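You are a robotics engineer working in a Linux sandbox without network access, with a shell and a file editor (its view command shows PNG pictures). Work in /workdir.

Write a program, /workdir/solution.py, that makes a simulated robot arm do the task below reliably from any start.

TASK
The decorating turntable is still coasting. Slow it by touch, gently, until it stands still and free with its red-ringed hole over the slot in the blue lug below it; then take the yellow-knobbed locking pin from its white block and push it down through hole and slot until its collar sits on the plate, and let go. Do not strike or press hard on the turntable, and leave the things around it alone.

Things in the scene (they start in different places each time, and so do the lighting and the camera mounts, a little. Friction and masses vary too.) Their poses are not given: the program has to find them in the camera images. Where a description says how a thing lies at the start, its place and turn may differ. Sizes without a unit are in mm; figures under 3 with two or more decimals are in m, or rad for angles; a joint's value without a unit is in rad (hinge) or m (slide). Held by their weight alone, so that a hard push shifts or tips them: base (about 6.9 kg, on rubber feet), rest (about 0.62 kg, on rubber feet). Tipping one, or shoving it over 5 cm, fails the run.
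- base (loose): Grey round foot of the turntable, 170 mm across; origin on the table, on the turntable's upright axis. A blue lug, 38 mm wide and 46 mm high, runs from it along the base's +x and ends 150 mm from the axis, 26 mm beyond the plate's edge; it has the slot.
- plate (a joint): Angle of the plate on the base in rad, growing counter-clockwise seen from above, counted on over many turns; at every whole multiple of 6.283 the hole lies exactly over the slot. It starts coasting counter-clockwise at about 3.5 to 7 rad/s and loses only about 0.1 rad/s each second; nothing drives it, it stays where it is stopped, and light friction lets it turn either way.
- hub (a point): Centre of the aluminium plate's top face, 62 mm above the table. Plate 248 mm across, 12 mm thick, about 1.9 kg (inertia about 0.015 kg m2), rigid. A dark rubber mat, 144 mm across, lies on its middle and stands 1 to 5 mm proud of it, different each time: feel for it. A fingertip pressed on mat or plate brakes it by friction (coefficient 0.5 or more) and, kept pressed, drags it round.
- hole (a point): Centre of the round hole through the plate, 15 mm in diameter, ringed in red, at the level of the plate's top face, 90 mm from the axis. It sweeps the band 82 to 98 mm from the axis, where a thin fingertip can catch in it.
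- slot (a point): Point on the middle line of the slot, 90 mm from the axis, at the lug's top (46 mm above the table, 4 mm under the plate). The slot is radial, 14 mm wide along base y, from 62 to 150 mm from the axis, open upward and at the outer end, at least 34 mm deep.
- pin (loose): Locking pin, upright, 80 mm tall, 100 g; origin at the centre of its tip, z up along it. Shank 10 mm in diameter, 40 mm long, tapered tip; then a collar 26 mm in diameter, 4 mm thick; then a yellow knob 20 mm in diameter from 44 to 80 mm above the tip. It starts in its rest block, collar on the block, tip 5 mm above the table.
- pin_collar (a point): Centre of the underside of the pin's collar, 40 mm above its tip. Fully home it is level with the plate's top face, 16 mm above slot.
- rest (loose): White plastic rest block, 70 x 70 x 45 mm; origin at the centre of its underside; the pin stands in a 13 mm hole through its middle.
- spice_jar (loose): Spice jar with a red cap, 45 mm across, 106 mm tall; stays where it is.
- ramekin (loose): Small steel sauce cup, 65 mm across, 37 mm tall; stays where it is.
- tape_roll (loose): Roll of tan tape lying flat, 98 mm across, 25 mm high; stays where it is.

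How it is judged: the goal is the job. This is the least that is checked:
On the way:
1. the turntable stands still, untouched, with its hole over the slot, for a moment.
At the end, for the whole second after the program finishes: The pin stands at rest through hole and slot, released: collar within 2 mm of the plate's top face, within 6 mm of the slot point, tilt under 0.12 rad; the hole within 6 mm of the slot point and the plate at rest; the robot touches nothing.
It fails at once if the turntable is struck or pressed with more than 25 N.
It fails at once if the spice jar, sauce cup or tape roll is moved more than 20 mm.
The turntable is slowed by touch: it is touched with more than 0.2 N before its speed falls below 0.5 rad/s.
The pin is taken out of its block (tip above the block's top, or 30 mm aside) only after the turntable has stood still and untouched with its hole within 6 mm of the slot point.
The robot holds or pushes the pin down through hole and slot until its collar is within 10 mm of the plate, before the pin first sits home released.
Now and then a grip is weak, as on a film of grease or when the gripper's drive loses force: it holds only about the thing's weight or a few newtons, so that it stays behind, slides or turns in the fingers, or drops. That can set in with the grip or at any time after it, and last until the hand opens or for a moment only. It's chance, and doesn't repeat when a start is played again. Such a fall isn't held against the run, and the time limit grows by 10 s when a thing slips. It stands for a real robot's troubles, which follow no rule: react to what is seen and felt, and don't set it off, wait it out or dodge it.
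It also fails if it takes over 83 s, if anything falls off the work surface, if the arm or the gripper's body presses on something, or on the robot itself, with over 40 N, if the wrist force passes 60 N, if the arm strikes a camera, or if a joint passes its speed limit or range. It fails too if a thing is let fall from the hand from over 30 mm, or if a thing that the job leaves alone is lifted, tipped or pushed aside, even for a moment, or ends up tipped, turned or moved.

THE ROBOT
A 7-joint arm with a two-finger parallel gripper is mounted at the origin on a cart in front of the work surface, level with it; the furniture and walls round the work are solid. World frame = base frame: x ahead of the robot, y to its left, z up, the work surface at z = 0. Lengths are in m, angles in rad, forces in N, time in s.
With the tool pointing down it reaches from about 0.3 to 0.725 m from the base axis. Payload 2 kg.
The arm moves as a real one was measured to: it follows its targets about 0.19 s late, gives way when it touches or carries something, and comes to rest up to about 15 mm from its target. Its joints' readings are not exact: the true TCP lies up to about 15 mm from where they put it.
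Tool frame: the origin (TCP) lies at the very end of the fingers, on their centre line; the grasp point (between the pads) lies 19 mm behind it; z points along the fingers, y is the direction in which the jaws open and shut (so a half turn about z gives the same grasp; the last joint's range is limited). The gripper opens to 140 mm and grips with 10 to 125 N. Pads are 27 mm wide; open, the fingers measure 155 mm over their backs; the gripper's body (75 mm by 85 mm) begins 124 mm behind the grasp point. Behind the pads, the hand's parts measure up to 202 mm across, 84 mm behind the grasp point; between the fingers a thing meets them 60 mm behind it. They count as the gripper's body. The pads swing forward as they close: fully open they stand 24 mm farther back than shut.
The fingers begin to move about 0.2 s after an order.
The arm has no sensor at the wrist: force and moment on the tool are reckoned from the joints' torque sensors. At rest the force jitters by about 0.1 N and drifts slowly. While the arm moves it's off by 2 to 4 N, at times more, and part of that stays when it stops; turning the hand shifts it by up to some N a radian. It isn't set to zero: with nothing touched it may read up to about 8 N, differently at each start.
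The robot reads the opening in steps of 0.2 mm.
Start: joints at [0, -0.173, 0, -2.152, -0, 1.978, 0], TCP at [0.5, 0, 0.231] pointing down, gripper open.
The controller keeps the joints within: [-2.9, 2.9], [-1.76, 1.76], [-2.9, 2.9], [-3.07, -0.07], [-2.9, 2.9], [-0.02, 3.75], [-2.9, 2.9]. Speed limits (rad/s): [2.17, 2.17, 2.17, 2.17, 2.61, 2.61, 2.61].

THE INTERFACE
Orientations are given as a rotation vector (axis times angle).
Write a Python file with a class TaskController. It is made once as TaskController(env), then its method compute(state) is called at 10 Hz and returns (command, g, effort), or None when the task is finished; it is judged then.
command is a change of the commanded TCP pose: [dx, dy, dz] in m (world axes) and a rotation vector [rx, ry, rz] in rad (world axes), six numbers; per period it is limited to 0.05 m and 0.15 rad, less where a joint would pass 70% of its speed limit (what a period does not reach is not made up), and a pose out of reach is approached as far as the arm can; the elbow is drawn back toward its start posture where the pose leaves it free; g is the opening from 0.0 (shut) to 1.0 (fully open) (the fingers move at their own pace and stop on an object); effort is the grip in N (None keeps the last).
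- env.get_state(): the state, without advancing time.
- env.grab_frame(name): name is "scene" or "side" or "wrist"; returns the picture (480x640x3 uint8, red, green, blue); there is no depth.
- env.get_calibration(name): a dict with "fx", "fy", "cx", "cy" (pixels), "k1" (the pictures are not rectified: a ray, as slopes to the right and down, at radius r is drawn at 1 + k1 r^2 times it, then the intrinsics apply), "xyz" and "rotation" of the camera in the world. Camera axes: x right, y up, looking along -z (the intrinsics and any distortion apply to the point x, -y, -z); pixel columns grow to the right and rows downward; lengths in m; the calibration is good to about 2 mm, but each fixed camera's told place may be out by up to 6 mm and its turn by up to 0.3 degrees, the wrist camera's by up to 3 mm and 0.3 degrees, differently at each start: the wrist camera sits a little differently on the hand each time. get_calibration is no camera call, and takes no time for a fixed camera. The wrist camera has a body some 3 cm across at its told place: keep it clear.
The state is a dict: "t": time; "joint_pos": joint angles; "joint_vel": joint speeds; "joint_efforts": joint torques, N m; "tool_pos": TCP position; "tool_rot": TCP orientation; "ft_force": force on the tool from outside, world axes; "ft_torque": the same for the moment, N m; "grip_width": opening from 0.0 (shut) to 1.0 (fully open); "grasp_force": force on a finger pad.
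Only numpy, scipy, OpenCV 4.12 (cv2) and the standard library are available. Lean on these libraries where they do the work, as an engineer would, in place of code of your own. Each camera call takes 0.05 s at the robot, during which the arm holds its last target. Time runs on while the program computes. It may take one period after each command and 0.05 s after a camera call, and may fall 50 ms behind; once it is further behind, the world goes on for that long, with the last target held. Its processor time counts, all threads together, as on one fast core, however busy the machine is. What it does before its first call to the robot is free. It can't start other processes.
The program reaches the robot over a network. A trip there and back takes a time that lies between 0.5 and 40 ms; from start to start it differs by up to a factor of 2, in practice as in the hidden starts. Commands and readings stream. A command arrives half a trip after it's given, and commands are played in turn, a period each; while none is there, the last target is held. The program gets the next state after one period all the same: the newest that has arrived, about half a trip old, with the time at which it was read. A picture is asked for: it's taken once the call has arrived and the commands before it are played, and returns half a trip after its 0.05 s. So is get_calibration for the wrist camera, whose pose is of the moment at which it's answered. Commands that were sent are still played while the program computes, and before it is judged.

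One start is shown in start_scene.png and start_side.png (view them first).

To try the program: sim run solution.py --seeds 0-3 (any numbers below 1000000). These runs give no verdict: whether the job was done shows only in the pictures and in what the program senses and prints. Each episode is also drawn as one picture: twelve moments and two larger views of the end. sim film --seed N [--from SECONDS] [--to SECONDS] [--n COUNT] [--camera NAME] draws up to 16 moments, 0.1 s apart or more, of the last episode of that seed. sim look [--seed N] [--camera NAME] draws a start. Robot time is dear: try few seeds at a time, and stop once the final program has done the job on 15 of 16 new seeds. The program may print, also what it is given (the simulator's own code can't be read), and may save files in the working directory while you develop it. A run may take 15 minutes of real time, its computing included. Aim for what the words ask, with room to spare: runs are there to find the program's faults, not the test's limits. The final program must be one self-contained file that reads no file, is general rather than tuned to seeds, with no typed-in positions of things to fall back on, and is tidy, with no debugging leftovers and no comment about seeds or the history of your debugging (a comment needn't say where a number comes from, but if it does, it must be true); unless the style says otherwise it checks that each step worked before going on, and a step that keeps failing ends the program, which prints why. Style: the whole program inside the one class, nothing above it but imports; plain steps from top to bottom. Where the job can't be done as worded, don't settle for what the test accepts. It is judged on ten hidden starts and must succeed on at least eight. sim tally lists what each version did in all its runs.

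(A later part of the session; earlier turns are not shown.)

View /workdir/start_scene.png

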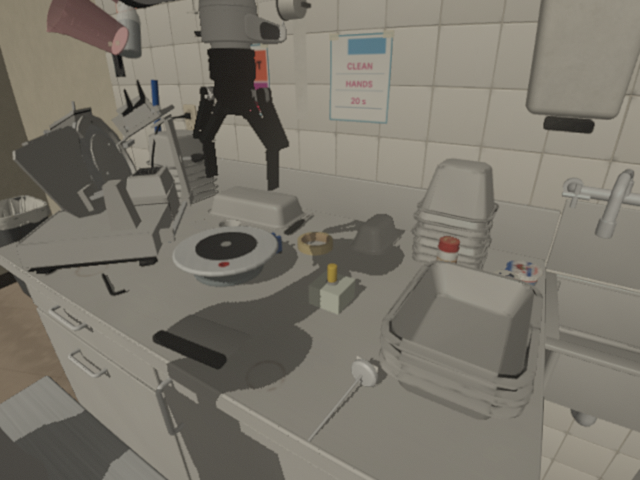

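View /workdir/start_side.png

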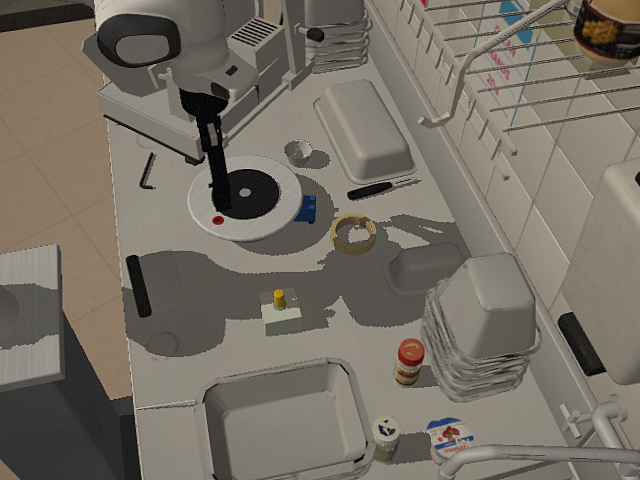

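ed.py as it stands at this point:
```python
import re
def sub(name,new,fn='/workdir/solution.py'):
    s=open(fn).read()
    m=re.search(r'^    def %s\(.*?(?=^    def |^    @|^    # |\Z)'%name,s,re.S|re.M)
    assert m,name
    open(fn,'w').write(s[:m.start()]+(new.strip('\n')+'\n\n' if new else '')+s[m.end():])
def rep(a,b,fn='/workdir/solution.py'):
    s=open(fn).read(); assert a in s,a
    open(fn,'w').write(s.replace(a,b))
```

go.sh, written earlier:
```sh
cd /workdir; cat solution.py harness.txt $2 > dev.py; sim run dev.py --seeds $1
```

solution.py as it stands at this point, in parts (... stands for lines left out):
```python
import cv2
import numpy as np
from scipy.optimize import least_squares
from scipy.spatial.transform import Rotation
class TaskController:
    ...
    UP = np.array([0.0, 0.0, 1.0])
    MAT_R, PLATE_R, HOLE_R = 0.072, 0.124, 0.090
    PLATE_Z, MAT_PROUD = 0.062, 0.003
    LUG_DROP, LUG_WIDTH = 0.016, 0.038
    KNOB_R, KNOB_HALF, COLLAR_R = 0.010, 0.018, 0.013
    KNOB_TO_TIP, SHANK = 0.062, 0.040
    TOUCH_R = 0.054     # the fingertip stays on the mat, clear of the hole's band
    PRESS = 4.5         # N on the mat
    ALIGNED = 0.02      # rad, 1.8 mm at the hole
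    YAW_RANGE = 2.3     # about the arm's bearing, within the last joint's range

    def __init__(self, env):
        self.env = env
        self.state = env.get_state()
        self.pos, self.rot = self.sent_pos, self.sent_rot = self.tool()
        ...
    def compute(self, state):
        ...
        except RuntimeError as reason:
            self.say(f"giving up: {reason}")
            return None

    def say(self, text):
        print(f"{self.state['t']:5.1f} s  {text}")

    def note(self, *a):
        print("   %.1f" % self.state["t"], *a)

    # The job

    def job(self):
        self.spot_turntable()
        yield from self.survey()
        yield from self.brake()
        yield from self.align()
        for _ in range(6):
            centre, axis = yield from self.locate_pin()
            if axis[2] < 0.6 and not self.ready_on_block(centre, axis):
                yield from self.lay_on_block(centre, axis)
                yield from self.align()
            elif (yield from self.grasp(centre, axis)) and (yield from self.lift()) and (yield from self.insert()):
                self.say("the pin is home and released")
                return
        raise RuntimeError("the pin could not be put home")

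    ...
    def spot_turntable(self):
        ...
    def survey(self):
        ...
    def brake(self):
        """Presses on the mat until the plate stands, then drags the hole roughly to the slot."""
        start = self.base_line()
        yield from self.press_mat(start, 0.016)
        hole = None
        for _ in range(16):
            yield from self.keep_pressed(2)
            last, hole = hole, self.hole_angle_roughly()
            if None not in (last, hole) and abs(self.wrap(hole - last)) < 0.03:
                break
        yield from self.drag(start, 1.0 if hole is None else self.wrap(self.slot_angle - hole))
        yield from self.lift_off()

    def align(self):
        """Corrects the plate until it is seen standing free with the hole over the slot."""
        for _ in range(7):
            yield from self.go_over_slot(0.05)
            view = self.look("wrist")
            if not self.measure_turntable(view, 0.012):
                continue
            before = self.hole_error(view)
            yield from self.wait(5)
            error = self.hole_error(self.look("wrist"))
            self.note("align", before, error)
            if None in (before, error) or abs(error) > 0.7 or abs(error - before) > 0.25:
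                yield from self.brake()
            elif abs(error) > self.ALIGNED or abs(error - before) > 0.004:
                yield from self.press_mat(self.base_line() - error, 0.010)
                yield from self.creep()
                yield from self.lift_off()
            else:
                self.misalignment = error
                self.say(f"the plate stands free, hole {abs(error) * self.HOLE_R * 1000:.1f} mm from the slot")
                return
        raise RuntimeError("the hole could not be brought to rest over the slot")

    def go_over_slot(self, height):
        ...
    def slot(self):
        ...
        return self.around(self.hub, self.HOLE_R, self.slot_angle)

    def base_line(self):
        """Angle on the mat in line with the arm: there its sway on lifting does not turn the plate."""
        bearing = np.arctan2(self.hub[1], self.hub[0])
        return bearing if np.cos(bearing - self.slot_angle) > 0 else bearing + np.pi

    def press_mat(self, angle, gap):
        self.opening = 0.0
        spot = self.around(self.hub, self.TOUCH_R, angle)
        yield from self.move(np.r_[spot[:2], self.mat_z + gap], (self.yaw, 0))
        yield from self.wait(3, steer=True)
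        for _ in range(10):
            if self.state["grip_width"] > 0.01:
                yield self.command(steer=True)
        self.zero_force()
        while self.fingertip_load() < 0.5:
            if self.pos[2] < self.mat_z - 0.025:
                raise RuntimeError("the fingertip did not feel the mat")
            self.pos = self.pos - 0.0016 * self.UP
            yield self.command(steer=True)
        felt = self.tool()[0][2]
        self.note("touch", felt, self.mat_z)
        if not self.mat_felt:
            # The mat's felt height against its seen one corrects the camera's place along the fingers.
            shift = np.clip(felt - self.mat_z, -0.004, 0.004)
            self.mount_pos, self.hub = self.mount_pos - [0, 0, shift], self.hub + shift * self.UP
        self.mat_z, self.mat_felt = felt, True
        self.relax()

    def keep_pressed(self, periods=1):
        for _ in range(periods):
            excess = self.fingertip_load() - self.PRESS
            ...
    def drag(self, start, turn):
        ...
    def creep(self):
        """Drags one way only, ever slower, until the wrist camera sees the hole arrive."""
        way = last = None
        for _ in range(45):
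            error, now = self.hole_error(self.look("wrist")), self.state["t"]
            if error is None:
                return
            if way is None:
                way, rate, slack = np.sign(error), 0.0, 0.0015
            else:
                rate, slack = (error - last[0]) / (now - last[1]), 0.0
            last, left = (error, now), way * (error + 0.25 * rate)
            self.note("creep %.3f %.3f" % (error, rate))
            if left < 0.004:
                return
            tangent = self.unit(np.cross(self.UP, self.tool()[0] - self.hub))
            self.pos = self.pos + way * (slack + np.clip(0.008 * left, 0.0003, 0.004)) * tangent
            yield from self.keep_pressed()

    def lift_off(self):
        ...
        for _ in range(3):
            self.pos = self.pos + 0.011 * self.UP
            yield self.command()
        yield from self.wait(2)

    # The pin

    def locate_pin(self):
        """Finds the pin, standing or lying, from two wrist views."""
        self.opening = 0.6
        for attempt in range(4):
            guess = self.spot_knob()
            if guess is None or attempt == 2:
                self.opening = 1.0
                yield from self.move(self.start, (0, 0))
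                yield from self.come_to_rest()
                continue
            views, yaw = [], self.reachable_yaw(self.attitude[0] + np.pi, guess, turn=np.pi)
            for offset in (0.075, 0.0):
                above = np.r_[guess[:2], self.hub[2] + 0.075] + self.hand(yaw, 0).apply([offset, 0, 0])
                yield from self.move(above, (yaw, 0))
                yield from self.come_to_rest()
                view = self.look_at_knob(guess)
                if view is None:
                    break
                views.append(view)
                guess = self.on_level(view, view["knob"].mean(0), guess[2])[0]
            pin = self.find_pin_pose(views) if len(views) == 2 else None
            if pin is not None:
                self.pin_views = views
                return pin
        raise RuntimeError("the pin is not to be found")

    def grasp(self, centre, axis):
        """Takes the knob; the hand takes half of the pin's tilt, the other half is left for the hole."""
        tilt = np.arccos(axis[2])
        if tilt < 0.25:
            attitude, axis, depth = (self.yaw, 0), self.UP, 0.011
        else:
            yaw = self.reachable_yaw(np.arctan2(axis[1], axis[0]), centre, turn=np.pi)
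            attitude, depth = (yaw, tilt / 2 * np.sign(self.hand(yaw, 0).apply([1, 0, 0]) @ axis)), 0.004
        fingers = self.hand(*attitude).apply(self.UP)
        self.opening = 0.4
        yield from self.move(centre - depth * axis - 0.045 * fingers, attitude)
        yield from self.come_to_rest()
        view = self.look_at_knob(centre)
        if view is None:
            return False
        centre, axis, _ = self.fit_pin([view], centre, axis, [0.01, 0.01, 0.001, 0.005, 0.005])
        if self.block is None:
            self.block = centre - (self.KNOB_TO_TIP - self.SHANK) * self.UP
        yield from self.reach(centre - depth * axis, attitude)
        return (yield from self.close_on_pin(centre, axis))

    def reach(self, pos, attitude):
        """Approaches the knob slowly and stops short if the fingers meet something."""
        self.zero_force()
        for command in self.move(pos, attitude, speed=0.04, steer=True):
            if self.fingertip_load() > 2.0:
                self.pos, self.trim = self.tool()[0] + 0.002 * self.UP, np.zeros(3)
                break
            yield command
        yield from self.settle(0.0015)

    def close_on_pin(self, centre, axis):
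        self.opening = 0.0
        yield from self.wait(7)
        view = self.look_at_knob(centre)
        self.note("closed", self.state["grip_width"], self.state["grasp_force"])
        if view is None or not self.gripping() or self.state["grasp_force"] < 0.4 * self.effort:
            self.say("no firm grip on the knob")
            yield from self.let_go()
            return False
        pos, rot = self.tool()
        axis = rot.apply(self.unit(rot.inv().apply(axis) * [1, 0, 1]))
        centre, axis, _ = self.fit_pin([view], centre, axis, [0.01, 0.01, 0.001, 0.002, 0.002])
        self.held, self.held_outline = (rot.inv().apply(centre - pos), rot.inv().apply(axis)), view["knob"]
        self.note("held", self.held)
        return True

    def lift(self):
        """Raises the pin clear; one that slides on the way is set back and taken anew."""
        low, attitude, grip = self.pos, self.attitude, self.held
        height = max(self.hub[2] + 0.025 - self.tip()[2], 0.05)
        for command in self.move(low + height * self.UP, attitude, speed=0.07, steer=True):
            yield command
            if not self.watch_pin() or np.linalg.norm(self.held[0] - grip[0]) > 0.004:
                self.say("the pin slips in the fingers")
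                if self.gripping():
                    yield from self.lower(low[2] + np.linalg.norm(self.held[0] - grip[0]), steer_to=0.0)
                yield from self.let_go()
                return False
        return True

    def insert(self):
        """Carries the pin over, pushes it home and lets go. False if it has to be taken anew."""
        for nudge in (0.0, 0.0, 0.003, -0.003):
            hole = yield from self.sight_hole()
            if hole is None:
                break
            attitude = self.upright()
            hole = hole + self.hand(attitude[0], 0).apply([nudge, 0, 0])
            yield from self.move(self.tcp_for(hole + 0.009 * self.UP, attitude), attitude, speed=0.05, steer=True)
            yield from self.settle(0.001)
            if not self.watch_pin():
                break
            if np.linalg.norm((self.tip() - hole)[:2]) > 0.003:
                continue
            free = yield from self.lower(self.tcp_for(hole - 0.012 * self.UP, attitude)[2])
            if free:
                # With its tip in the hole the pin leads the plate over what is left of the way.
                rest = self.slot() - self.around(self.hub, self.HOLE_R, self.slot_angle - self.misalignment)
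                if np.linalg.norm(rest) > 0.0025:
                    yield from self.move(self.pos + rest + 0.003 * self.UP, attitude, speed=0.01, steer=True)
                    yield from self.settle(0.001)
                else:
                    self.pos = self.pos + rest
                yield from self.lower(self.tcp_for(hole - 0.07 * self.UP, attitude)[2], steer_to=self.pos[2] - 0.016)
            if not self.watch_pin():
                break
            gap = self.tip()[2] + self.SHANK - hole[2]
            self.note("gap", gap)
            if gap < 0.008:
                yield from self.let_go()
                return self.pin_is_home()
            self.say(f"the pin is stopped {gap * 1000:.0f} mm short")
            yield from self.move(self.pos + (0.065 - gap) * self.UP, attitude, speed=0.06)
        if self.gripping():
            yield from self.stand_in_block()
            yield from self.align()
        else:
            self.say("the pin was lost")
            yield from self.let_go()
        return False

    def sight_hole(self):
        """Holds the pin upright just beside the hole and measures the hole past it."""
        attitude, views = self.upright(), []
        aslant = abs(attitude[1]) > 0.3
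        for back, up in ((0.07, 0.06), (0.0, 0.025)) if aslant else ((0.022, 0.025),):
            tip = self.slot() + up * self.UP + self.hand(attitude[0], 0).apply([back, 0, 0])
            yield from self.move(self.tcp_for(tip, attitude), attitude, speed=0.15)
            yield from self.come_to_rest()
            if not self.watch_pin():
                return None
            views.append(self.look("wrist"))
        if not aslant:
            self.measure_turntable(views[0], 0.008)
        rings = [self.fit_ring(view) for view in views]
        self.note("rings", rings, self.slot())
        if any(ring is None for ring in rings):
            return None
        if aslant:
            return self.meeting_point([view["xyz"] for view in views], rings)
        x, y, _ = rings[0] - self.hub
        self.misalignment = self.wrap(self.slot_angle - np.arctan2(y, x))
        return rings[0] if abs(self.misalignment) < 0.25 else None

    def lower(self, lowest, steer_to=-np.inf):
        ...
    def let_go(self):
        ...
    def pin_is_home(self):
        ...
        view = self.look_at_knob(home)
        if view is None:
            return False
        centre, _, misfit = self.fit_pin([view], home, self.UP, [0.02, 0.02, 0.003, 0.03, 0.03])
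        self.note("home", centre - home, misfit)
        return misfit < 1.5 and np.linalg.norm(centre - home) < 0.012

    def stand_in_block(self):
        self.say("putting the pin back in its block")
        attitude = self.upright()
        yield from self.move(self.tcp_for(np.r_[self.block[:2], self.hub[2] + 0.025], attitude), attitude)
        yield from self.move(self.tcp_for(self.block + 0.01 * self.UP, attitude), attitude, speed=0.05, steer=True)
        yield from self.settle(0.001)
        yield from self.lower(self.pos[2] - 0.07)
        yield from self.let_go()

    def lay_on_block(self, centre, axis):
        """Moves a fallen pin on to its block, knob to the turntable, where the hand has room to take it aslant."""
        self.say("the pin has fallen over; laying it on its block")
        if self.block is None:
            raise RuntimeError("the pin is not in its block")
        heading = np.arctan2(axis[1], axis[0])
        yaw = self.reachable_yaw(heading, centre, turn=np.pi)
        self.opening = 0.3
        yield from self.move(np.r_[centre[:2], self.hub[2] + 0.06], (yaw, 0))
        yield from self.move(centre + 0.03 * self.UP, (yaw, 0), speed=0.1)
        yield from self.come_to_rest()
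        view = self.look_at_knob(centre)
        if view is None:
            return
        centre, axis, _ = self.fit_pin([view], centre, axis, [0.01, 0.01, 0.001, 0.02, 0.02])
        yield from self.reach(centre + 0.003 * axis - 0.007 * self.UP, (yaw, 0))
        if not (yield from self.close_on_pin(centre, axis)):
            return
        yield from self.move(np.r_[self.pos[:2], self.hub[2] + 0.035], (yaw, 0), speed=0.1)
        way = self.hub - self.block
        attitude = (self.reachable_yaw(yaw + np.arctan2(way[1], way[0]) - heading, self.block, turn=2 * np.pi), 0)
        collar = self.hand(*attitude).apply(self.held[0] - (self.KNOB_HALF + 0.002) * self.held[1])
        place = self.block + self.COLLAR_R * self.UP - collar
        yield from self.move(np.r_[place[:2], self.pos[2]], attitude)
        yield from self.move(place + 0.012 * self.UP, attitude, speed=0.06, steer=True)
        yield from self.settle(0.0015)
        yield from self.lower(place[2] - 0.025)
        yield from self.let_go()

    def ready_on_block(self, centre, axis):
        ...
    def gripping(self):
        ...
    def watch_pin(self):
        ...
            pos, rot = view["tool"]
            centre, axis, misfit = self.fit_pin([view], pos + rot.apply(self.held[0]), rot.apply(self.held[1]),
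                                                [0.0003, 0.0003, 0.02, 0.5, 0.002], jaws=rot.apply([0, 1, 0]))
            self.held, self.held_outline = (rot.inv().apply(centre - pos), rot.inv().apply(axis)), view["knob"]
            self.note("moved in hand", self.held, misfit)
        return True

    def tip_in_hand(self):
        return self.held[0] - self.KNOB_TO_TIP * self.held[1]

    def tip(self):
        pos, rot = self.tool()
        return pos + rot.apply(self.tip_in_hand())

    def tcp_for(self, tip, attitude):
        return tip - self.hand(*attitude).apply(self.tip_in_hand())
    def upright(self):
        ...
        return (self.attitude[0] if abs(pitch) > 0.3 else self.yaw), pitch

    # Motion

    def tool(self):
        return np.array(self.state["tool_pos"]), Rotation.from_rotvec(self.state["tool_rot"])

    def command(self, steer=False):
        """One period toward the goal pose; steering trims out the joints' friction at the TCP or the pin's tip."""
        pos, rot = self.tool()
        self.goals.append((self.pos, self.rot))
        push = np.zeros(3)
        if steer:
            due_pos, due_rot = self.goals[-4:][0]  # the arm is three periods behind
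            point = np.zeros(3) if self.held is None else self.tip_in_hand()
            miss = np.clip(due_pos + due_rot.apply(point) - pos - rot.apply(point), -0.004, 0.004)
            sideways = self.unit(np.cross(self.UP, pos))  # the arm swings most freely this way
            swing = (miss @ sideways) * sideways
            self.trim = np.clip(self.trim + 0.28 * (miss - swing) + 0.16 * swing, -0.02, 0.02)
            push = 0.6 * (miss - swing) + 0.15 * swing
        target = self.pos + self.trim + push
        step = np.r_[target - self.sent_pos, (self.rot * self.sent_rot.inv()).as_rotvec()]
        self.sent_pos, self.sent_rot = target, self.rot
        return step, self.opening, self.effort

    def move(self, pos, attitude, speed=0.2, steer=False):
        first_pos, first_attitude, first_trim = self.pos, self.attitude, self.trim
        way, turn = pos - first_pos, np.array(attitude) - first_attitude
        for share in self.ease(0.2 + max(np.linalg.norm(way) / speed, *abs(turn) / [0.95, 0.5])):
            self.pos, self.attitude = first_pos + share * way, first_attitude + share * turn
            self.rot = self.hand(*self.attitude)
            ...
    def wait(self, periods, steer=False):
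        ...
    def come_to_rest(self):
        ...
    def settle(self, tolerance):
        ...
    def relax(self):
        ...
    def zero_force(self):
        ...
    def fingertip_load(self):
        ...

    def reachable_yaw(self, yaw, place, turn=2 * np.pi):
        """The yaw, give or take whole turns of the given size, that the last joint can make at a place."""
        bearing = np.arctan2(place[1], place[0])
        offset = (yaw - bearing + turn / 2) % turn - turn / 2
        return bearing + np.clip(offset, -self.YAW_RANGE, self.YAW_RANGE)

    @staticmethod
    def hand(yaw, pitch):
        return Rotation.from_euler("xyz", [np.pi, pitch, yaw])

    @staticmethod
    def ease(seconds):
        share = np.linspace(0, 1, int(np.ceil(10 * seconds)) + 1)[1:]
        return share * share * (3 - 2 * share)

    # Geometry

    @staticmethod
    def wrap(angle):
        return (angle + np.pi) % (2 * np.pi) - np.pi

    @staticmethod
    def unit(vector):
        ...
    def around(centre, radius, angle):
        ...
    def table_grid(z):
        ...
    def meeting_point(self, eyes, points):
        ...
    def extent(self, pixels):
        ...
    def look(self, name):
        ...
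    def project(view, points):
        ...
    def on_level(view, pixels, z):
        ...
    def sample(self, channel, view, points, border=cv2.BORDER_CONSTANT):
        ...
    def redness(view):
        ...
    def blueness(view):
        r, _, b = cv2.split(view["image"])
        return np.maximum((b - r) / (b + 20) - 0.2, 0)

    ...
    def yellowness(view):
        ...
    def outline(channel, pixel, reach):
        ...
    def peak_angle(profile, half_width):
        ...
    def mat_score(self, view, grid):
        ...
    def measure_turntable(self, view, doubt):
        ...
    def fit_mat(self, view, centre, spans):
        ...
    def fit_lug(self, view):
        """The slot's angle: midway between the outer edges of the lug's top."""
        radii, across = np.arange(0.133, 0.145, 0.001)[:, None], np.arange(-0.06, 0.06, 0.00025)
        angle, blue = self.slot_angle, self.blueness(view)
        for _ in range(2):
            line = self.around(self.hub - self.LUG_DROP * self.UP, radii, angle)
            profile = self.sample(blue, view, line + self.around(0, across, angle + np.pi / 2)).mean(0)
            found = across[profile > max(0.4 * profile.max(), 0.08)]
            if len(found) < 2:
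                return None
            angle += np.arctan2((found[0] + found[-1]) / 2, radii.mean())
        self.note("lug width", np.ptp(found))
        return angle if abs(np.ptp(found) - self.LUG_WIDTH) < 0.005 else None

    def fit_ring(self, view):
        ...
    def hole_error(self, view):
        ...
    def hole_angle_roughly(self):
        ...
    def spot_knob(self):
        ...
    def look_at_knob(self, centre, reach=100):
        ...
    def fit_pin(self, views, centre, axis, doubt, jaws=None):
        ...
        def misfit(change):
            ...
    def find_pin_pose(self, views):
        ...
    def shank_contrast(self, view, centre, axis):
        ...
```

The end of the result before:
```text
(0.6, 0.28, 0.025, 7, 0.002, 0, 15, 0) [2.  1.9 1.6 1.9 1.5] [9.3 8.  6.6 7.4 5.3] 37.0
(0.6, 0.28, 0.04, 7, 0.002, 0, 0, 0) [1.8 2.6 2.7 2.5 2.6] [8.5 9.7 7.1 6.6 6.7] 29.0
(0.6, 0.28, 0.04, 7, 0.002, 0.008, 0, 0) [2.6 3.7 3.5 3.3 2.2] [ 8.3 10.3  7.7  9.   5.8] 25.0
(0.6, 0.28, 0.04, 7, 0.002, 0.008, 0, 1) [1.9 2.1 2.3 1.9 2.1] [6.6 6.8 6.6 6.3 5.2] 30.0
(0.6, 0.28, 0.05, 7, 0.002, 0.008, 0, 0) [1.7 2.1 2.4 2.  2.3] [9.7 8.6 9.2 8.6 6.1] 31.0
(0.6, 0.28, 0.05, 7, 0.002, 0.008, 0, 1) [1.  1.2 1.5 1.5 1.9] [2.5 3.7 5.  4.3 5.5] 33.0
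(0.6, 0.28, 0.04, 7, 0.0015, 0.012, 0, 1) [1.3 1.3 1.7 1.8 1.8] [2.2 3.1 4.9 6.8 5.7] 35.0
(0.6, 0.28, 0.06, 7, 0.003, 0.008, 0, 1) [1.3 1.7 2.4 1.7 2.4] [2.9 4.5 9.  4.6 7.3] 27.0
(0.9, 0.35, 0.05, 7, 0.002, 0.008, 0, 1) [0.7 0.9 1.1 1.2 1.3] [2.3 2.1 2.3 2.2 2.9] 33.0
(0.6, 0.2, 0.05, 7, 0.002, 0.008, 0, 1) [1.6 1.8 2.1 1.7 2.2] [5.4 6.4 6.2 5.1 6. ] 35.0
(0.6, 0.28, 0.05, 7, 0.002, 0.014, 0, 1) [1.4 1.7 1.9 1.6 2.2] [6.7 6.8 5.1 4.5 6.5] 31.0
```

```bash
cd /workdir; python3 - <<'E'
s=open('simc.py').read()
s=s[:s.index('def run')]+'''
def run(J,rng,P,I,h0,v,kick,pitchk,slow,w6,lim,tau=.17,dl=0):
    Jp=np.linalg.pinv(J); d=D*rng.uniform(.7,1.3,7); b=rng.normal(0,.003,7)
    a=rng.uniform(0,6.28); st=np.array([.008*np.cos(a),.008*np.sin(a),h0,0,0,0])
    q=Jp@st+d*rng.choice([-1,1],7)+b; trim=np.zeros(6); prev=Jp@st; hist=[st]*3; vel=np.zeros(7); g=st.copy(); worst=0; hl=4; cs=[prev]*20
    for k in range(90):
        x=J@q; tip=np.array([x[0]-.05*x[4],x[1]+.05*x[3],x[2]])
        if tip[2]<.001: worst=max(worst,np.hypot(*tip[:2]))
        if tip[2]<-.004: return worst*1000,k
        u=min((k+1)/hl,1); g=g.copy(); g[:2]=st[:2]*(1-u*u*(3-2*u))
        e=np.hypot(*tip[:2])
        g[2]-=v*(1 if tip[2]>.016 else slow*(.3 if e>.0018 else 1))
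        if k==0: trim[2]-=kick; trim[4]+=pitchk; trim[0]-=.35*pitchk
        err=np.r_[np.clip(hist[-3][:3]-tip,-lim,lim),0,0,0]; err[2]=0; hist.append(g)
        err[4]=-w6*err[0]/.35
        trim+=err*[I,.16,0,0,I,0]
        c=Jp@(g+trim+err*[P,.15,0,0,P,0])
        for j in range(10):
            cs.append(prev+(c-prev)*j/10)
            r=cs[-1-dl]+b-q; w=np.sign(r)*np.maximum(abs(r)-d,0)/tau
            vel+=(w-vel)*.2; q=q+vel*.01
        prev=c
    return 99,k
for a in [(.8,.33,.045,.002,.008,0,1,0,.004),(.8,.33,.045,.002,.008,0,.6,0,.004),(.8,.33,.045,.002,.008,0,.6,0,.01),(.8,.33,.045,.003,.008,0,.4,0,.01),(.8,.33,.045,.002,.012,.015,.6,0,.01),(.8,.33,.045,.002,.008,0,.6,1,.01),(.8,.33,.045,.002,.008,0,.6,.5,.01),(.8,.33,.045,.002,.008,0,.6,-.5,.01),(.8,.33,.055,.003,.012,.015,.5,0,.01),(.8,.33,.045,.002,.012,.015,.6,0,.01,.12,6),(1,.3,.045,.002,.012,.015,.6,0,.01),(1,.3,.045,.002,.012,.015,.6,0,.01,.12,6)]:
    rng=np.random.default_rng(0); r=np.array([[run(J,rng,*a) for i in range(60)] for J in Js])
    print(a,np.round(r[...,0].mean(1),1),np.round(np.percentile(r[...,0],95,axis=1),1),r[...,1].mean().round())
for J in Js: print(np.linalg.pinv(J)[[1,3,5]]@[0,0,-1,0,0,0])
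'''
exec(s)
E
```

```text
(0.8, 0.33, 0.045, 0.002, 0.008, 0, 1, 0, 0.004) [0.6 0.6 0.8 1.1 1.3] [2.  1.8 2.2 2.  2.4] 31.0
(0.8, 0.33, 0.045, 0.002, 0.008, 0, 0.6, 0, 0.004) [0.4 0.4 0.5 0.7 1. ] [1.1 1.  1.1 1.5 1.8] 37.0
(0.8, 0.33, 0.045, 0.002, 0.008, 0, 0.6, 0, 0.01) [0.5 0.4 0.5 0.7 0.8] [1.1 1.1 1.  1.3 2.1] 37.0
(0.8, 0.33, 0.045, 0.003, 0.008, 0, 0.4, 0, 0.01) [0.7 0.8 0.8 1.  0.9] [2.  1.3 2.3 2.6 2.2] 31.0
(0.8, 0.33, 0.045, 0.002, 0.012, 0.015, 0.6, 0, 0.01) [0.8 0.7 0.8 1.1 1.2] [1.6 1.4 2.  2.3 3.9] 36.0
(0.8, 0.33, 0.045, 0.002, 0.008, 0, 0.6, 1, 0.01) [0.3 0.3 0.3 0.4 0.4] [0.7 0.6 0.6 0.8 0.9] 37.0
(0.8, 0.33, 0.045, 0.002, 0.008, 0, 0.6, 0.5, 0.01) [0.2 0.3 0.3 0.4 0.4] [0.5 0.6 0.6 0.8 0.9] 36.0
(0.8, 0.33, 0.045, 0.002, 0.008, 0, 0.6, -0.5, 0.01) [1.1 0.8 1.2 1.1 1.4] [1.7 2.2 3.8 3.4 3.3] 36.0
(0.8, 0.33, 0.055, 0.003, 0.012, 0.015, 0.5, 0, 0.01) [0.7 0.7 0.8 1.3 1. ] [1.6 1.6 1.7 3.  2.6] 30.0
(0.8, 0.33, 0.045, 0.002, 0.012, 0.015, 0.6, 0, 0.01, 0.12, 6) [3.1 3.6 3.7 3.3 6.4] [ 5.7  6.6  6.2  5.6 12.5] 38.0
(1, 0.3, 0.045, 0.002, 0.012, 0.015, 0.6, 0, 0.01) [0.8 0.7 0.8 1.1 1.5] [1.6 1.5 2.5 2.9 3.6] 37.0
(1, 0.3, 0.045, 0.002, 0.012, 0.015, 0.6, 0, 0.01, 0.12, 6) [3.7 4.4 3.7 4.1 9.1] [ 6.3  6.8  6.2  9.  14.4] 37.0
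[ 1.676 -1.226  2.9  ]
[ 1.474 -1.119  2.59 ]
[ 1.271 -1.077  2.346]
[ 1.029 -1.128  2.156]
[ 0.739 -1.378  2.117]
```

```bash
cd /workdir; python3 - <<'E'
s=open('simc.py').read()
s=s[:s.index('def run')]+'''
def run(J,rng,P,I,h0,v,kick,slow,w6,off,tau=.17,dl=0):
    Jp=np.linalg.pinv(J); d=D*rng.uniform(.7,1.3,7); b=rng.normal(0,.003,7)
    a=rng.uniform(0,6.28); st=np.array([off*np.cos(a),off*np.sin(a),h0,0,0,0])
    q=Jp@st+d*rng.choice([-1,1],7)+b; trim=np.zeros(6); prev=Jp@st; hist=[st]*3; vel=np.zeros(7); g=st.copy(); worst=0; hl=4; cs=[prev]*20
    for k in range(90):
        x=J@q; tip=np.array([x[0]-.05*x[4],x[1]+.05*x[3],x[2]])
        if tip[2]<.001: worst=max(worst,np.hypot(*tip[:2]))
        if tip[2]<-.004: return worst*1000,k
        u=min((k+1)/hl,1); g=g.copy(); g[:2]=st[:2]*(1-u*u*(3-2*u))
        e=np.hypot(*tip[:2])
        g[2]-=v*(1 if tip[2]>.016 else slow*(.3 if e>.0018 else 1))
        if k==0: trim[2]-=kick
        err=np.r_[np.clip(hist[-3][:3]-tip,-.005,.005),0,0,0]; err[2]=0; hist.append(g)
        err[4]=-w6*err[0]/.35
        trim+=err*[I,.16,0,0,I,0]
        c=Jp@(g+trim+err*[P,.15,0,0,P,0])
        for j in range(10):
            cs.append(prev+(c-prev)*j/10)
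            r=cs[-1-dl]+b-q; w=np.sign(r)*np.maximum(abs(r)-d,0)/tau
            vel+=(w-vel)*.2; q=q+vel*.01
        prev=c
    return 99,k
for dl in (0,4):
  for a in [(.5,.22,.045,.002,.008,.6,0,.005),(.5,.22,.045,.002,.008,.6,.6,.005),(.5,.22,.045,.002,.008,.6,1,.005),(.6,.25,.045,.002,.008,.6,.6,.005),(.6,.25,.035,.002,.008,.6,.6,.005),(.4,.18,.045,.002,.008,.6,.8,.005)]:
    rng=np.random.default_rng(0); r=np.array([[run(J,rng,*a,.16,dl) for i in range(50)] for J in Js])
    print(dl,a,np.round(r[...,0].mean(1),1),np.round(np.percentile(r[...,0],95,axis=1),1),r[...,1].mean().round())
'''
exec(s)
E
```

```text
0 (0.5, 0.22, 0.045, 0.002, 0.008, 0.6, 0, 0.005) [0.5 0.6 0.6 0.8 1.4] [1.4 1.5 1.7 1.6 6.1] 37.0
0 (0.5, 0.22, 0.045, 0.002, 0.008, 0.6, 0.6, 0.005) [0.2 0.3 0.3 0.4 0.5] [0.5 0.5 0.5 0.7 0.9] 36.0
0 (0.5, 0.22, 0.045, 0.002, 0.008, 0.6, 1, 0.005) [0.3 0.3 0.4 0.3 0.5] [0.9 1.1 1.4 0.7 1. ] 37.0
0 (0.6, 0.25, 0.045, 0.002, 0.008, 0.6, 0.6, 0.005) [0.2 0.3 0.3 0.3 0.4] [0.5 0.5 0.5 0.7 0.9] 36.0
0 (0.6, 0.25, 0.035, 0.002, 0.008, 0.6, 0.6, 0.005) [0.3 0.3 0.3 0.4 0.5] [0.6 0.7 0.6 0.9 1.1] 35.0
0 (0.4, 0.18, 0.045, 0.002, 0.008, 0.6, 0.8, 0.005) [0.3 0.3 0.3 0.4 0.5] [0.9 0.8 0.8 0.7 1. ] 37.0
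4 (0.5, 0.22, 0.045, 0.002, 0.008, 0.6, 0, 0.005) [0.5 0.6 0.7 0.9 1. ] [1.6 1.9 1.7 1.9 2.3] 37.0
4 (0.5, 0.22, 0.045, 0.002, 0.008, 0.6, 0.6, 0.005) [0.2 0.3 0.3 0.4 0.5] [0.6 0.5 0.6 0.8 1. ] 37.0
4 (0.5, 0.22, 0.045, 0.002, 0.008, 0.6, 1, 0.005) [0.3 0.5 0.6 0.4 0.5] [0.8 1.6 3.2 0.8 1.1] 37.0
4 (0.6, 0.25, 0.045, 0.002, 0.008, 0.6, 0.6, 0.005) [0.2 0.3 0.3 0.4 0.5] [0.5 0.5 0.6 0.7 1. ] 36.0
4 (0.6, 0.25, 0.035, 0.002, 0.008, 0.6, 0.6, 0.005) [0.3 0.3 0.3 0.4 0.5] [0.7 0.6 0.6 0.9 1.1] 35.0
4 (0.4, 0.18, 0.045, 0.002, 0.008, 0.6, 0.8, 0.005) [0.3 0.3 0.3 0.4 0.5] [0.9 0.8 0.7 0.7 1. ] 37.0
```

```bash
cd /workdir; python3 - <<'E'
from ed import *
rep("0.25 * rate","0.18 * rate")
rep("np.clip(0.008 * left, 0.0003, 0.004)","np.clip(0.008 * left, 0.0004, 0.004)")
rep("ALIGNED = 0.02      # rad, 1.8 mm at the hole","ALIGNED = 0.022     # rad, 2 mm at the hole")
rep("(b - r) / (b + 20) - 0.2, 0)","(b - r) / (b + 20) - 0.12, 0)")
rep("max(0.4 * profile.max(), 0.08)","max(0.35 * profile.max(), 0.04)")
rep('''        self.spot_turntable()
''','''        self.spot_turntable()
        self.knob = self.spot_knob(1)
''')
sub('press_mat','''
    def press_mat(self, angle, gap):
        self.opening = 0.0
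        spot = np.r_[self.around(self.hub, self.TOUCH_R, angle)[:2], self.mat_z]
        yield from self.move(spot + gap * self.UP, (self.yaw, 0))
        yield from self.wait(4)
        for _ in range(10):
            if self.state["grip_width"] > 0.01:
                yield self.command()
        self.zero_force()
        if (yield from self.descend(spot - 0.015 * self.UP, 0.015)):
            raise RuntimeError("the fingertip did not feel the mat")
        felt = self.tool()[0][2]
        self.note("touch", felt, self.mat_z)
        if not self.mat_felt:
            # The mat's felt height against its seen one corrects the camera's place along the fingers.
            shift = np.clip(felt - self.mat_z, -0.004, 0.004)
            self.mount_pos, self.hub = self.mount_pos - [0, 0, shift], self.hub + shift * self.UP
        self.mat_z, self.mat_felt = felt, True
        self.relax()
''')
sub('locate_pin','''
    def locate_pin(self):
        """Finds the pin, standing or lying, from two wrist views."""
        for attempt in range(3):
            self.opening = 0.7
            guess, self.knob = self.spot_knob(2) if self.knob is None else self.knob, None
            if guess is None or attempt > 0:
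                self.opening = 1.0
                yield from self.move(self.start + [0.04 * attempt, 0, 0], (0, 0))
                yield from self.come_to_rest()
                guess = self.spot_knob(1)
                if guess is None:
                    continue
            views, yaw = [], self.reachable_yaw(self.attitude[0], guess)
            for offset, reach in ((0.075, 200), (0.0, 80)):
                above = np.r_[guess[:2], self.hub[2] + 0.075] + self.hand(yaw, 0).apply([offset, 0, 0])
                yield from self.move(self.within_reach(above), (yaw, 0))
                yield from self.come_to_rest()
                view = self.look_at_knob(guess, reach)
                if view is None:
                    break
                views.append(view)
                guess = self.on_level(view, view["knob"].mean(0), guess[2])[0]
            pin = self.find_pin_pose(views) if len(views) == 2 else None
            if pin is not None:
                return pin
        raise RuntimeError("the pin is not to be found")
''')
sub('grasp','''
    def grasp(self, centre, axis):
        """Takes the knob; the hand takes half of the pin's tilt, the other half is left for the hole."""
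        tilt = np.arccos(axis[2])
        if tilt < 0.25:
            attitude, depth = (self.reachable_yaw(self.yaw, centre), 0), 0.011
            axis = self.UP if tilt < 0.1 else axis
        else:
            yaw = self.reachable_yaw(np.arctan2(axis[1], axis[0]), centre, turn=np.pi if tilt < 0.9 else 2 * np.pi,
                                     flip=tilt >= 0.9)
            attitude, depth = (yaw, tilt / 2 * np.sign(self.hand(yaw, 0).apply([1, 0, 0]) @ axis)), 0.004
        if self.block is None:
            self.block = centre - (self.KNOB_TO_TIP - self.SHANK) * self.UP
        return (yield from self.take_knob(centre, axis, -depth * axis, attitude))

    def take_knob(self, centre, axis, offset, attitude):
        """Brings the TCP down to a place beside the knob's centre, closes, and measures the pin in the hand."""
        self.opening = 0.35
        yield from self.move(centre + offset + 0.042 * self.UP, attitude)
        yield from self.come_to_rest()
        view = self.look_at_knob(centre)
        if view is None:
            return False
        centre, axis, _ = self.fit_pin([view], centre, axis, [0.01, 0.01, 0.0002, 0.001, 0.001])
        self.zero_force()
        if not ((yield from self.descend(centre + offset + 0.008 * self.UP, 0.025))
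                and (yield from self.descend(centre + offset, 0.012))):
            self.relax()
            self.pos = self.tool()[0] + 0.006 * self.UP
        yield from self.wait(1)
        self.note("at knob", self.tool()[0] - centre - offset)
        self.opening = 0.0
        yield from self.wait(7)
        view = self.look_at_knob(centre)
        self.note("closed", self.state["grip_width"], self.state["grasp_force"], self.tool()[0] - centre - offset)
        if view is None or not self.gripping() or self.state["grasp_force"] < 0.4 * self.effort:
            self.say("no firm grip on the knob")
            yield from self.let_go()
            return False
        pos, rot = self.tool()
        axis = rot.apply(self.unit(rot.inv().apply(axis) * [1, 0, 1]))
        centre, axis, _ = self.fit_pin([view], centre, axis, [0.01, 0.01, 0.0002, 0.001, 0.001])
        self.held, self.held_outline = (rot.inv().apply(centre - pos), rot.inv().apply(axis)), view["knob"]
        self.note("held", self.held)
        return True
''')
rep('''            yaw = self.reachable_yaw(np.arctan2(axis[1], axis[0]), centre, turn=np.pi if tilt < 0.9 else 2 * np.pi,
                                     flip=tilt >= 0.9)
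            attitude, depth = (yaw, tilt / 2 * np.sign(self.hand(yaw, 0).apply([1, 0, 0]) @ axis)), 0.004''','''            # A pin lying on its block is taken with the camera over its shank.
            yaw = self.reachable_yaw(np.arctan2(axis[1], axis[0]), centre, np.pi if axis[2] >= 0.6 else 2 * np.pi)
            attitude, depth = (yaw, tilt / 2 * np.sign(self.hand(yaw, 0).apply([1, 0, 0]) @ axis)), 0.004''')
sub('reach','');sub('close_on_pin','');sub('lower','');sub('settle','')
sub('lift','''
    def lift(self):
        """Raises the pin clear; one that slides on the way is set back and taken anew."""
        seat, grip = self.tip(), self.held[0]
        top = self.pos + max(self.hub[2] + 0.028 - seat[2], 0.05) * self.UP
        for command in self.move(top, self.attitude, speed=0.07):
            yield command
            if not self.watch_pin() or np.linalg.norm(self.held[0] - grip) > 0.005:
                self.say("the pin slips in the fingers")
                self.pos = self.tool()[0]
                self.zero_force()
                yield from self.descend(seat - 0.002 * self.UP, 0.025)
                yield from self.let_go()
                return False
        return True
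''')
sub('insert','''
    def insert(self):
        """Carries the pin over, pushes it home and lets go. False if it has to be taken anew."""
        for nudge in (0.0, 0.0, 0.003, -0.003):
            hole = yield from self.sight_hole()
            if hole is None:
                break
            hole = hole + self.hand(self.attitude[0], 0).apply([nudge, 0, 0])
            slot = hole + self.slot() - self.around(self.hub, self.HOLE_R, self.slot_angle - self.misalignment)
            self.zero_force()
            yield from self.descend(hole + 0.014 * self.UP, 0.02)
            if not self.watch_pin():
                break
            self.zero_force()
            free = yield from self.descend(hole - 0.004 * self.UP, 0.012, tolerance=0.002)
            self.note("entry", self.tip() - hole)
            # With its tip in the hole the pin leads the plate over what is left of the way.
            free = free and (yield from self.descend(slot - 0.012 * self.UP, 0.012, tolerance=0.002))
            free = free and (yield from self.descend(slot - 0.022 * self.UP, 0.015))
            if free:
                yield from self.descend(slot - 0.075 * self.UP, 0.02, steer=False)
            if not self.watch_pin():
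                break
            gap = self.tip()[2] + self.SHANK - hole[2]
            self.note("gap", gap)
            if gap < 0.007:
                yield from self.let_go()
                return self.pin_is_home()
            self.say(f"the pin is stopped {gap * 1000:.0f} mm short")
            self.relax()
            yield from self.move(self.tool()[0] + (0.07 - gap) * self.UP, self.attitude, speed=0.06)
        if self.gripping():
            yield from self.stand_in_block()
            yield from self.align()
        else:
            self.say("the pin was lost")
            yield from self.let_go()
        return False
''')
rep("((0.07, 0.06), (0.0, 0.025)) if aslant else ((0.022, 0.025),)","((0.07, 0.06), (0.0, 0.035)) if aslant else ((0.010, 0.035),)")
sub('stand_in_block','''
    def stand_in_block(self):
        self.say("putting the pin back in its block")
        attitude = self.upright()
        attitude = self.reachable_yaw(attitude[0], self.block), attitude[1]
        yield from self.move(self.tcp_for(np.r_[self.block[:2], self.hub[2] + 0.03], attitude), attitude)
        yield from self.come_to_rest()
        self.zero_force()
        yield from self.descend(self.block - 0.004 * self.UP, 0.018, tolerance=0.002)
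        yield from self.descend(self.block - 0.05 * self.UP, 0.02, steer=False)
        yield from self.let_go()
''')
sub('lay_on_block','''
    def lay_on_block(self, centre, axis):
        """Moves a fallen pin on to its block, knob to the turntable, where the hand has room to take it aslant."""
        self.say("the pin has fallen over; laying it on its block")
        if self.block is None:
            raise RuntimeError("the pin is not in its block")
        heading = np.arctan2(axis[1], axis[0])
        yaw = self.reachable_yaw(heading, centre, np.pi)
        yield from self.move(np.r_[centre[:2], self.hub[2] + 0.06], (yaw, 0))
        if not (yield from self.take_knob(centre, axis, 0.003 * axis - 0.007 * self.UP, (yaw, 0))):
            return False
        yield from self.move(np.r_[self.pos[:2], max(self.hub[2], self.pos[2]) + 0.03], (yaw, 0), speed=0.1)
        way = self.hub - self.block
        attitude = self.reachable_yaw(yaw + np.arctan2(way[1], way[0]) - heading, self.block), 0
        # The collar's rim settles in the block's hole, which keeps the pin from rolling.
        tip = self.block + 0.012 * self.UP - (self.SHANK + 0.002) * self.hand(*attitude).apply(self.held[1])
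        yield from self.move(np.r_[self.tcp_for(tip, attitude)[:2], self.pos[2]], attitude)
        yield from self.come_to_rest()
        kept = self.gripping()
        self.zero_force()
        yield from self.descend(tip - 0.012 * self.UP, 0.02)
        yield from self.let_go()
        return kept
''')
rep('''                yield from self.lay_on_block(centre, axis)
                yield from self.align()
''','''                if (yield from self.lay_on_block(centre, axis)):
                    self.knob = self.spot_knob(2)
                    yield from self.align()
''')
rep('''                self.say("the pin is home and released")
                return
''','''                self.say("the pin is home and released")
                return
''')
sub('command','''
    def command(self, steer=False):
        """One period toward the goal pose. Steering trims out the joints' friction, sideways only."""
        self.goals.append((self.pos, self.rot))
        outward = self.unit(self.pos * [1, 1, 0])
        push = np.zeros(3)
        if steer:
            due_pos, due_rot = self.goals[-4:][0]  # the arm is three periods behind
            miss = np.clip(due_pos + due_rot.apply(self.tip_in_hand()) - self.tip(), -0.005, 0.005) * [1, 1, 0]
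            along = (miss @ outward) * outward
            self.trim = np.clip(self.trim + 0.22 * along + 0.16 * (miss - along), -0.02, 0.02)
            push = 0.5 * along + 0.15 * (miss - along)
        # The wrist takes a share of the outward trim: it keeps sliding when shoulder or elbow stick.
        tilt = np.cross(outward, self.UP) * ((self.trim + push) @ outward) * 1.7
        pos, rot = self.pos + self.trim + push, Rotation.from_rotvec(tilt) * self.rot
        step = np.r_[pos - self.sent_pos, (rot * self.sent_rot.inv()).as_rotvec()]
        self.sent_pos, self.sent_rot = pos, rot
        return step, self.opening, self.effort
''')
sub('move','''
    def move(self, pos, attitude, speed=0.2):
        first_pos, first_attitude, first_trim = self.pos, self.attitude, self.trim
        way, turn = pos - first_pos, np.array(attitude) - first_attitude
        for share in self.ease(0.2 + max(np.linalg.norm(way) / speed, *abs(turn) / [0.95, 0.5])):
            self.pos, self.attitude = first_pos + share * way, first_attitude + share * turn
            self.rot, self.trim = self.hand(*self.attitude), (1 - share) * first_trim
            yield self.command()

    def descend(self, target, speed, tolerance=np.inf, steer=True):
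        """Sinks the pin's tip, or the empty hand's TCP, to a target. False if it meets something first.

        It never stops on the way, for the joints would stick; off line by more than the tolerance it only slows.
        """
        last = self.tip()[2]
        for _ in range(100):
            tip = self.tip()
            force = min(self.forces[-2:]) - self.force_zero
            if self.held is None:
                blocked = self.fingertip_load() > 0.5
            else:
                blocked = not self.gripping() or force > 10.0 or (force > 5.5 and last - tip[2] < 0.02 * speed)
            if blocked:
                self.note("blocked", force)
                return False
            if tip[2] - target[2] < 0.25 * speed:
                return True
            aside = (target - self.pos - self.rot.apply(self.tip_in_hand())) * [1, 1, 0]
            sink = 0.1 * speed * (0.3 if np.linalg.norm((target - tip)[:2]) > tolerance else 1.0)
            self.pos = self.pos + aside * min(1.0, 0.12 * speed / (np.linalg.norm(aside) + 1e-9)) - sink * self.UP
            last = tip[2]
            yield self.command(steer)
        return False
''')
sub('wait','''
    def wait(self, periods):
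        for _ in range(periods):
            yield self.command()
''')
sub('tip_in_hand','''
    def tip_in_hand(self):
        return np.zeros(3) if self.held is None else self.held[0] - self.KNOB_TO_TIP * self.held[1]
''')
rep('''    @staticmethod
    def hand(yaw''','''    @staticmethod
    def within_reach(pos):
        distance = np.hypot(pos[0], pos[1])
        return np.r_[pos[:2] * np.clip(distance, 0.3, 0.725) / distance, pos[2]]

    @staticmethod
    def hand(yaw''')
sub('spot_knob','''
    def spot_knob(self, witnesses):
        """The yellowest place on or over the table, or None if too few cameras see yellow there."""
        grids = np.array([self.table_grid(z) for z in (0.012, 0.04, 0.065, 0.085)])
        scores = []
        for name in self.cameras:
            view = self.look(name)
            yellow = np.maximum(self.yellowness(view) - 0.12, 0)
            scores.append([cv2.blur(self.sample(yellow, view, grid), (7, 7)) for grid in grids])
        scores = np.sqrt(np.abs(scores)).reshape(3, -1)
        best = scores.sum(0).argmax()
        self.note("knob", scores[:, best], grids.reshape(-1, 3)[best])
        return grids.reshape(-1, 3)[best] if (scores[:, best] > 0.12).sum() >= witnesses else None
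''')
rep("self.press_mat(start, 0.016)","self.press_mat(start, 0.018)")
rep("self.base_line() - error, 0.010)","self.base_line() - error, 0.012)")
rep('''    def note(self, *a):
        print("   %.1f" % self.state["t"], *a)

''','')
rep('''print("   %.1f" % self.state["t"], *a)''','''if not str(a[0]).startswith(('creep','lug w')): print("   %.1f" % self.state["t"], *a)''','harness.txt')
E
bash go.sh 3-5
```

```text
seed 3: ran (38.28 s)
  peaks (forces smoothed over 0.04 s; joint_speed as a share of its limit): {'wrist_N': 7.83, 'joint_speed': 0.47}
  printed:
    /workdir/d/r644
       0.1 found 2.6793125 {'side': array([ 0.572, -0.08 ,  0.062]), 'scene': array([ 0.56 , -0.076,  0.062])} 0.3999794167396738 0.38852185
       0.3 knob [0.4101 0.2892 0.    ] [0.588 0.176 0.065]
       3.6 turntable [ 0.5673 -0.0891  0.0625] 0.44777691905286526
       6.4 blocked 0.6707943254571536
       6.4 touch 0.06564531855802039 0.0655234780506055
       10.3 turntable [ 0.5674 -0.0877  0.0619] 0.44777691905286604
       10.9 align 0.059754384626965695 0.05951920806824296
       13.0 blocked -0.10412588881656815
       13.0 touch 0.06558212960417485 0.06564531855802039
       16.4 turntable [ 0.5674 -0.0877  0.0619] 0.4486794458836265
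       16.9 align 0.002284218712756747 0.0021957704331940775
     16.9 s  the plate stands free, hole 0.2 mm from the slot
       20.2 pose [0.5886 0.1565 0.0704] [-0.008   0.031   0.9995] 0.25736277073860786 table -8.39229561924032e-05
       23.6 at knob [ 0.0001 -0.0004  0.0007]
       24.2 closed 0.12644285714285713 40.8689172193408 [ 0.0003 -0.0006 -0.0006]
       24.2 held (array([-0.0014,  0.0002, -0.0115]), array([ 0.0018, -0.0001, -1.    ]))
       28.9 turntable [ 0.5676 -0.0886  0.065 ] 0.44506934444182417
       28.9 rings [array([ 0.649 , -0.0502,  0.065 ])] [ 0.6489 -0.0499  0.065 ]
       32.2 entry [ 0.0013  0.0005 -0.0016]
       35.2 blocked 5.96339849888933
       35.2 gap 0.00013137051194050953
       36.9 home [-0.0007  0.0026 -0.0002] 0.2174631658298414
     36.9 s  the pin is home and released
seed 4: ran (37.52 s)
  peaks (forces smoothed over 0.04 s; joint_speed as a share of its limit): {'wrist_N': 8.54, 'joint_speed': 0.32}
  printed:
    /workdir/d/r499
       0.1 found 2.1229882 {'side': array([0.616, 0.124, 0.062]), 'scene': array([0.612, 0.128, 0.062])} 3.9811264876634884 0.36863095
       0.3 knob [0.2768 0.145  0.1429] [ 0.604 -0.144  0.085]
       2.0 turntable [0.6261 0.1161 0.0596] 3.927927633415685
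       4.6 blocked 0.8809100810717329
       4.6 touch 0.06663569985706033 0.0626086646706229
       9.2 turntable [0.6256 0.1174 0.0635] 3.929732685606893
       9.7 align 0.13412122429637385 0.13405245363984974
       12.0 blocked -0.3289509639658932
       12.0 touch 0.06657709012603656 0.06663569985706033
       16.0 turntable [0.6256 0.1174 0.0637] 3.929732685606894
       16.5 align -0.0037936063455372704 -0.003555048708420827
     16.5 s  the plate stands free, hole 0.3 mm from the slot
       19.9 pose [ 0.6052 -0.1487  0.0679] [-0.0197 -0.0053  0.9998] 0.3243599199990301 table 0.0017491248666755277
       23.2 at knob [0.0001 0.0003 0.0013]
       23.9 closed 0.12763571428571427 40.56256704032421 [0.0002 0.0006 0.0001]
       23.9 held (array([ 0.001 ,  0.0001, -0.0109]), array([-0.0045, -0.    , -1.    ]))
       28.6 turntable [0.6254 0.1165 0.0631] 3.931537737798102
       28.6 rings [array([0.5625, 0.0524, 0.0631])] [0.5621 0.0526 0.0631]
       31.8 entry [-0.     -0.0002 -0.0018]
       34.4 blocked 5.7271983260572465
       34.4 gap -0.0006170075451838938
       36.2 home [-0.0031  0.0012  0.0001] 0.22568089661751645
     36.2 s  the pin is home and released
seed 5: ran (43.63 s)
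  peaks (forces smoothed over 0.04 s; joint_speed as a share of its limit): {'wrist_N': 8.99, 'joint_speed': 0.54}
  printed:
    /workdir/d/r9886
       0.1 found 3.085465 {'side': array([ 0.504, -0.128,  0.062]), 'scene': array([ 0.508, -0.128,  0.062])} 4.970048499365476 0.60998744
       0.3 knob [0.3623 0.2694 0.1107] [0.56  0.136 0.085]
       3.0 turntable [ 0.5069 -0.1416  0.0619] 5.069913482582828
       5.5 blocked -0.4294867986606634
       5.5 touch 0.06886177572644553 0.06485649778447289
       11.6 turntable [ 0.5071 -0.1402  0.0664] 5.070816009413588
       12.1 align -0.35278239911204423 -0.3529146195836237
       14.3 blocked -0.04720819527407272
       14.3 touch 0.06870841212488757 0.06886177572644553
       20.1 turntable [ 0.507  -0.1403  0.0664] 5.070816009413588
       20.6 align -0.02045774241472209 -0.02062008719973818
     20.6 s  the plate stands free, hole 1.9 mm from the slot
       24.6 pose [0.576  0.1434 0.0706] [-0.0094  0.0006  1.    ] 0.46482427428011974 table 0.004401161888182736
       28.0 at knob [ 0.0001 -0.0002  0.0011]
       28.7 closed 0.12644285714285713 40.431750607676804 [ 0.0006 -0.0002 -0.0001]
       28.7 held (array([ 0.002 , -0.0007, -0.011 ]), array([-0.0027, -0.0001, -1.    ]))
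       34.3 turntable [ 0.5063 -0.1416  0.0644] 5.068108434802545
       34.3 rings [array([ 0.5395, -0.2251,  0.0644])] [ 0.5376 -0.2259  0.0644]
       37.3 entry [ 0.0014 -0.     -0.0013]
       40.5 blocked 6.429379499037976
       40.5 gap 0.0008587110535493436
       42.3 home [ 0.0006 -0.0005  0.0001] 0.2751598656350617
     42.3 s  the pin is home and released
seed 3 drawn, picture: /workdir/pics/film_11_3.png
seed 4 drawn, picture: /workdir/pics/film_11_4.png
seed 5 drawn, picture: /workdir/pics/film_11_5.png
3 run
```

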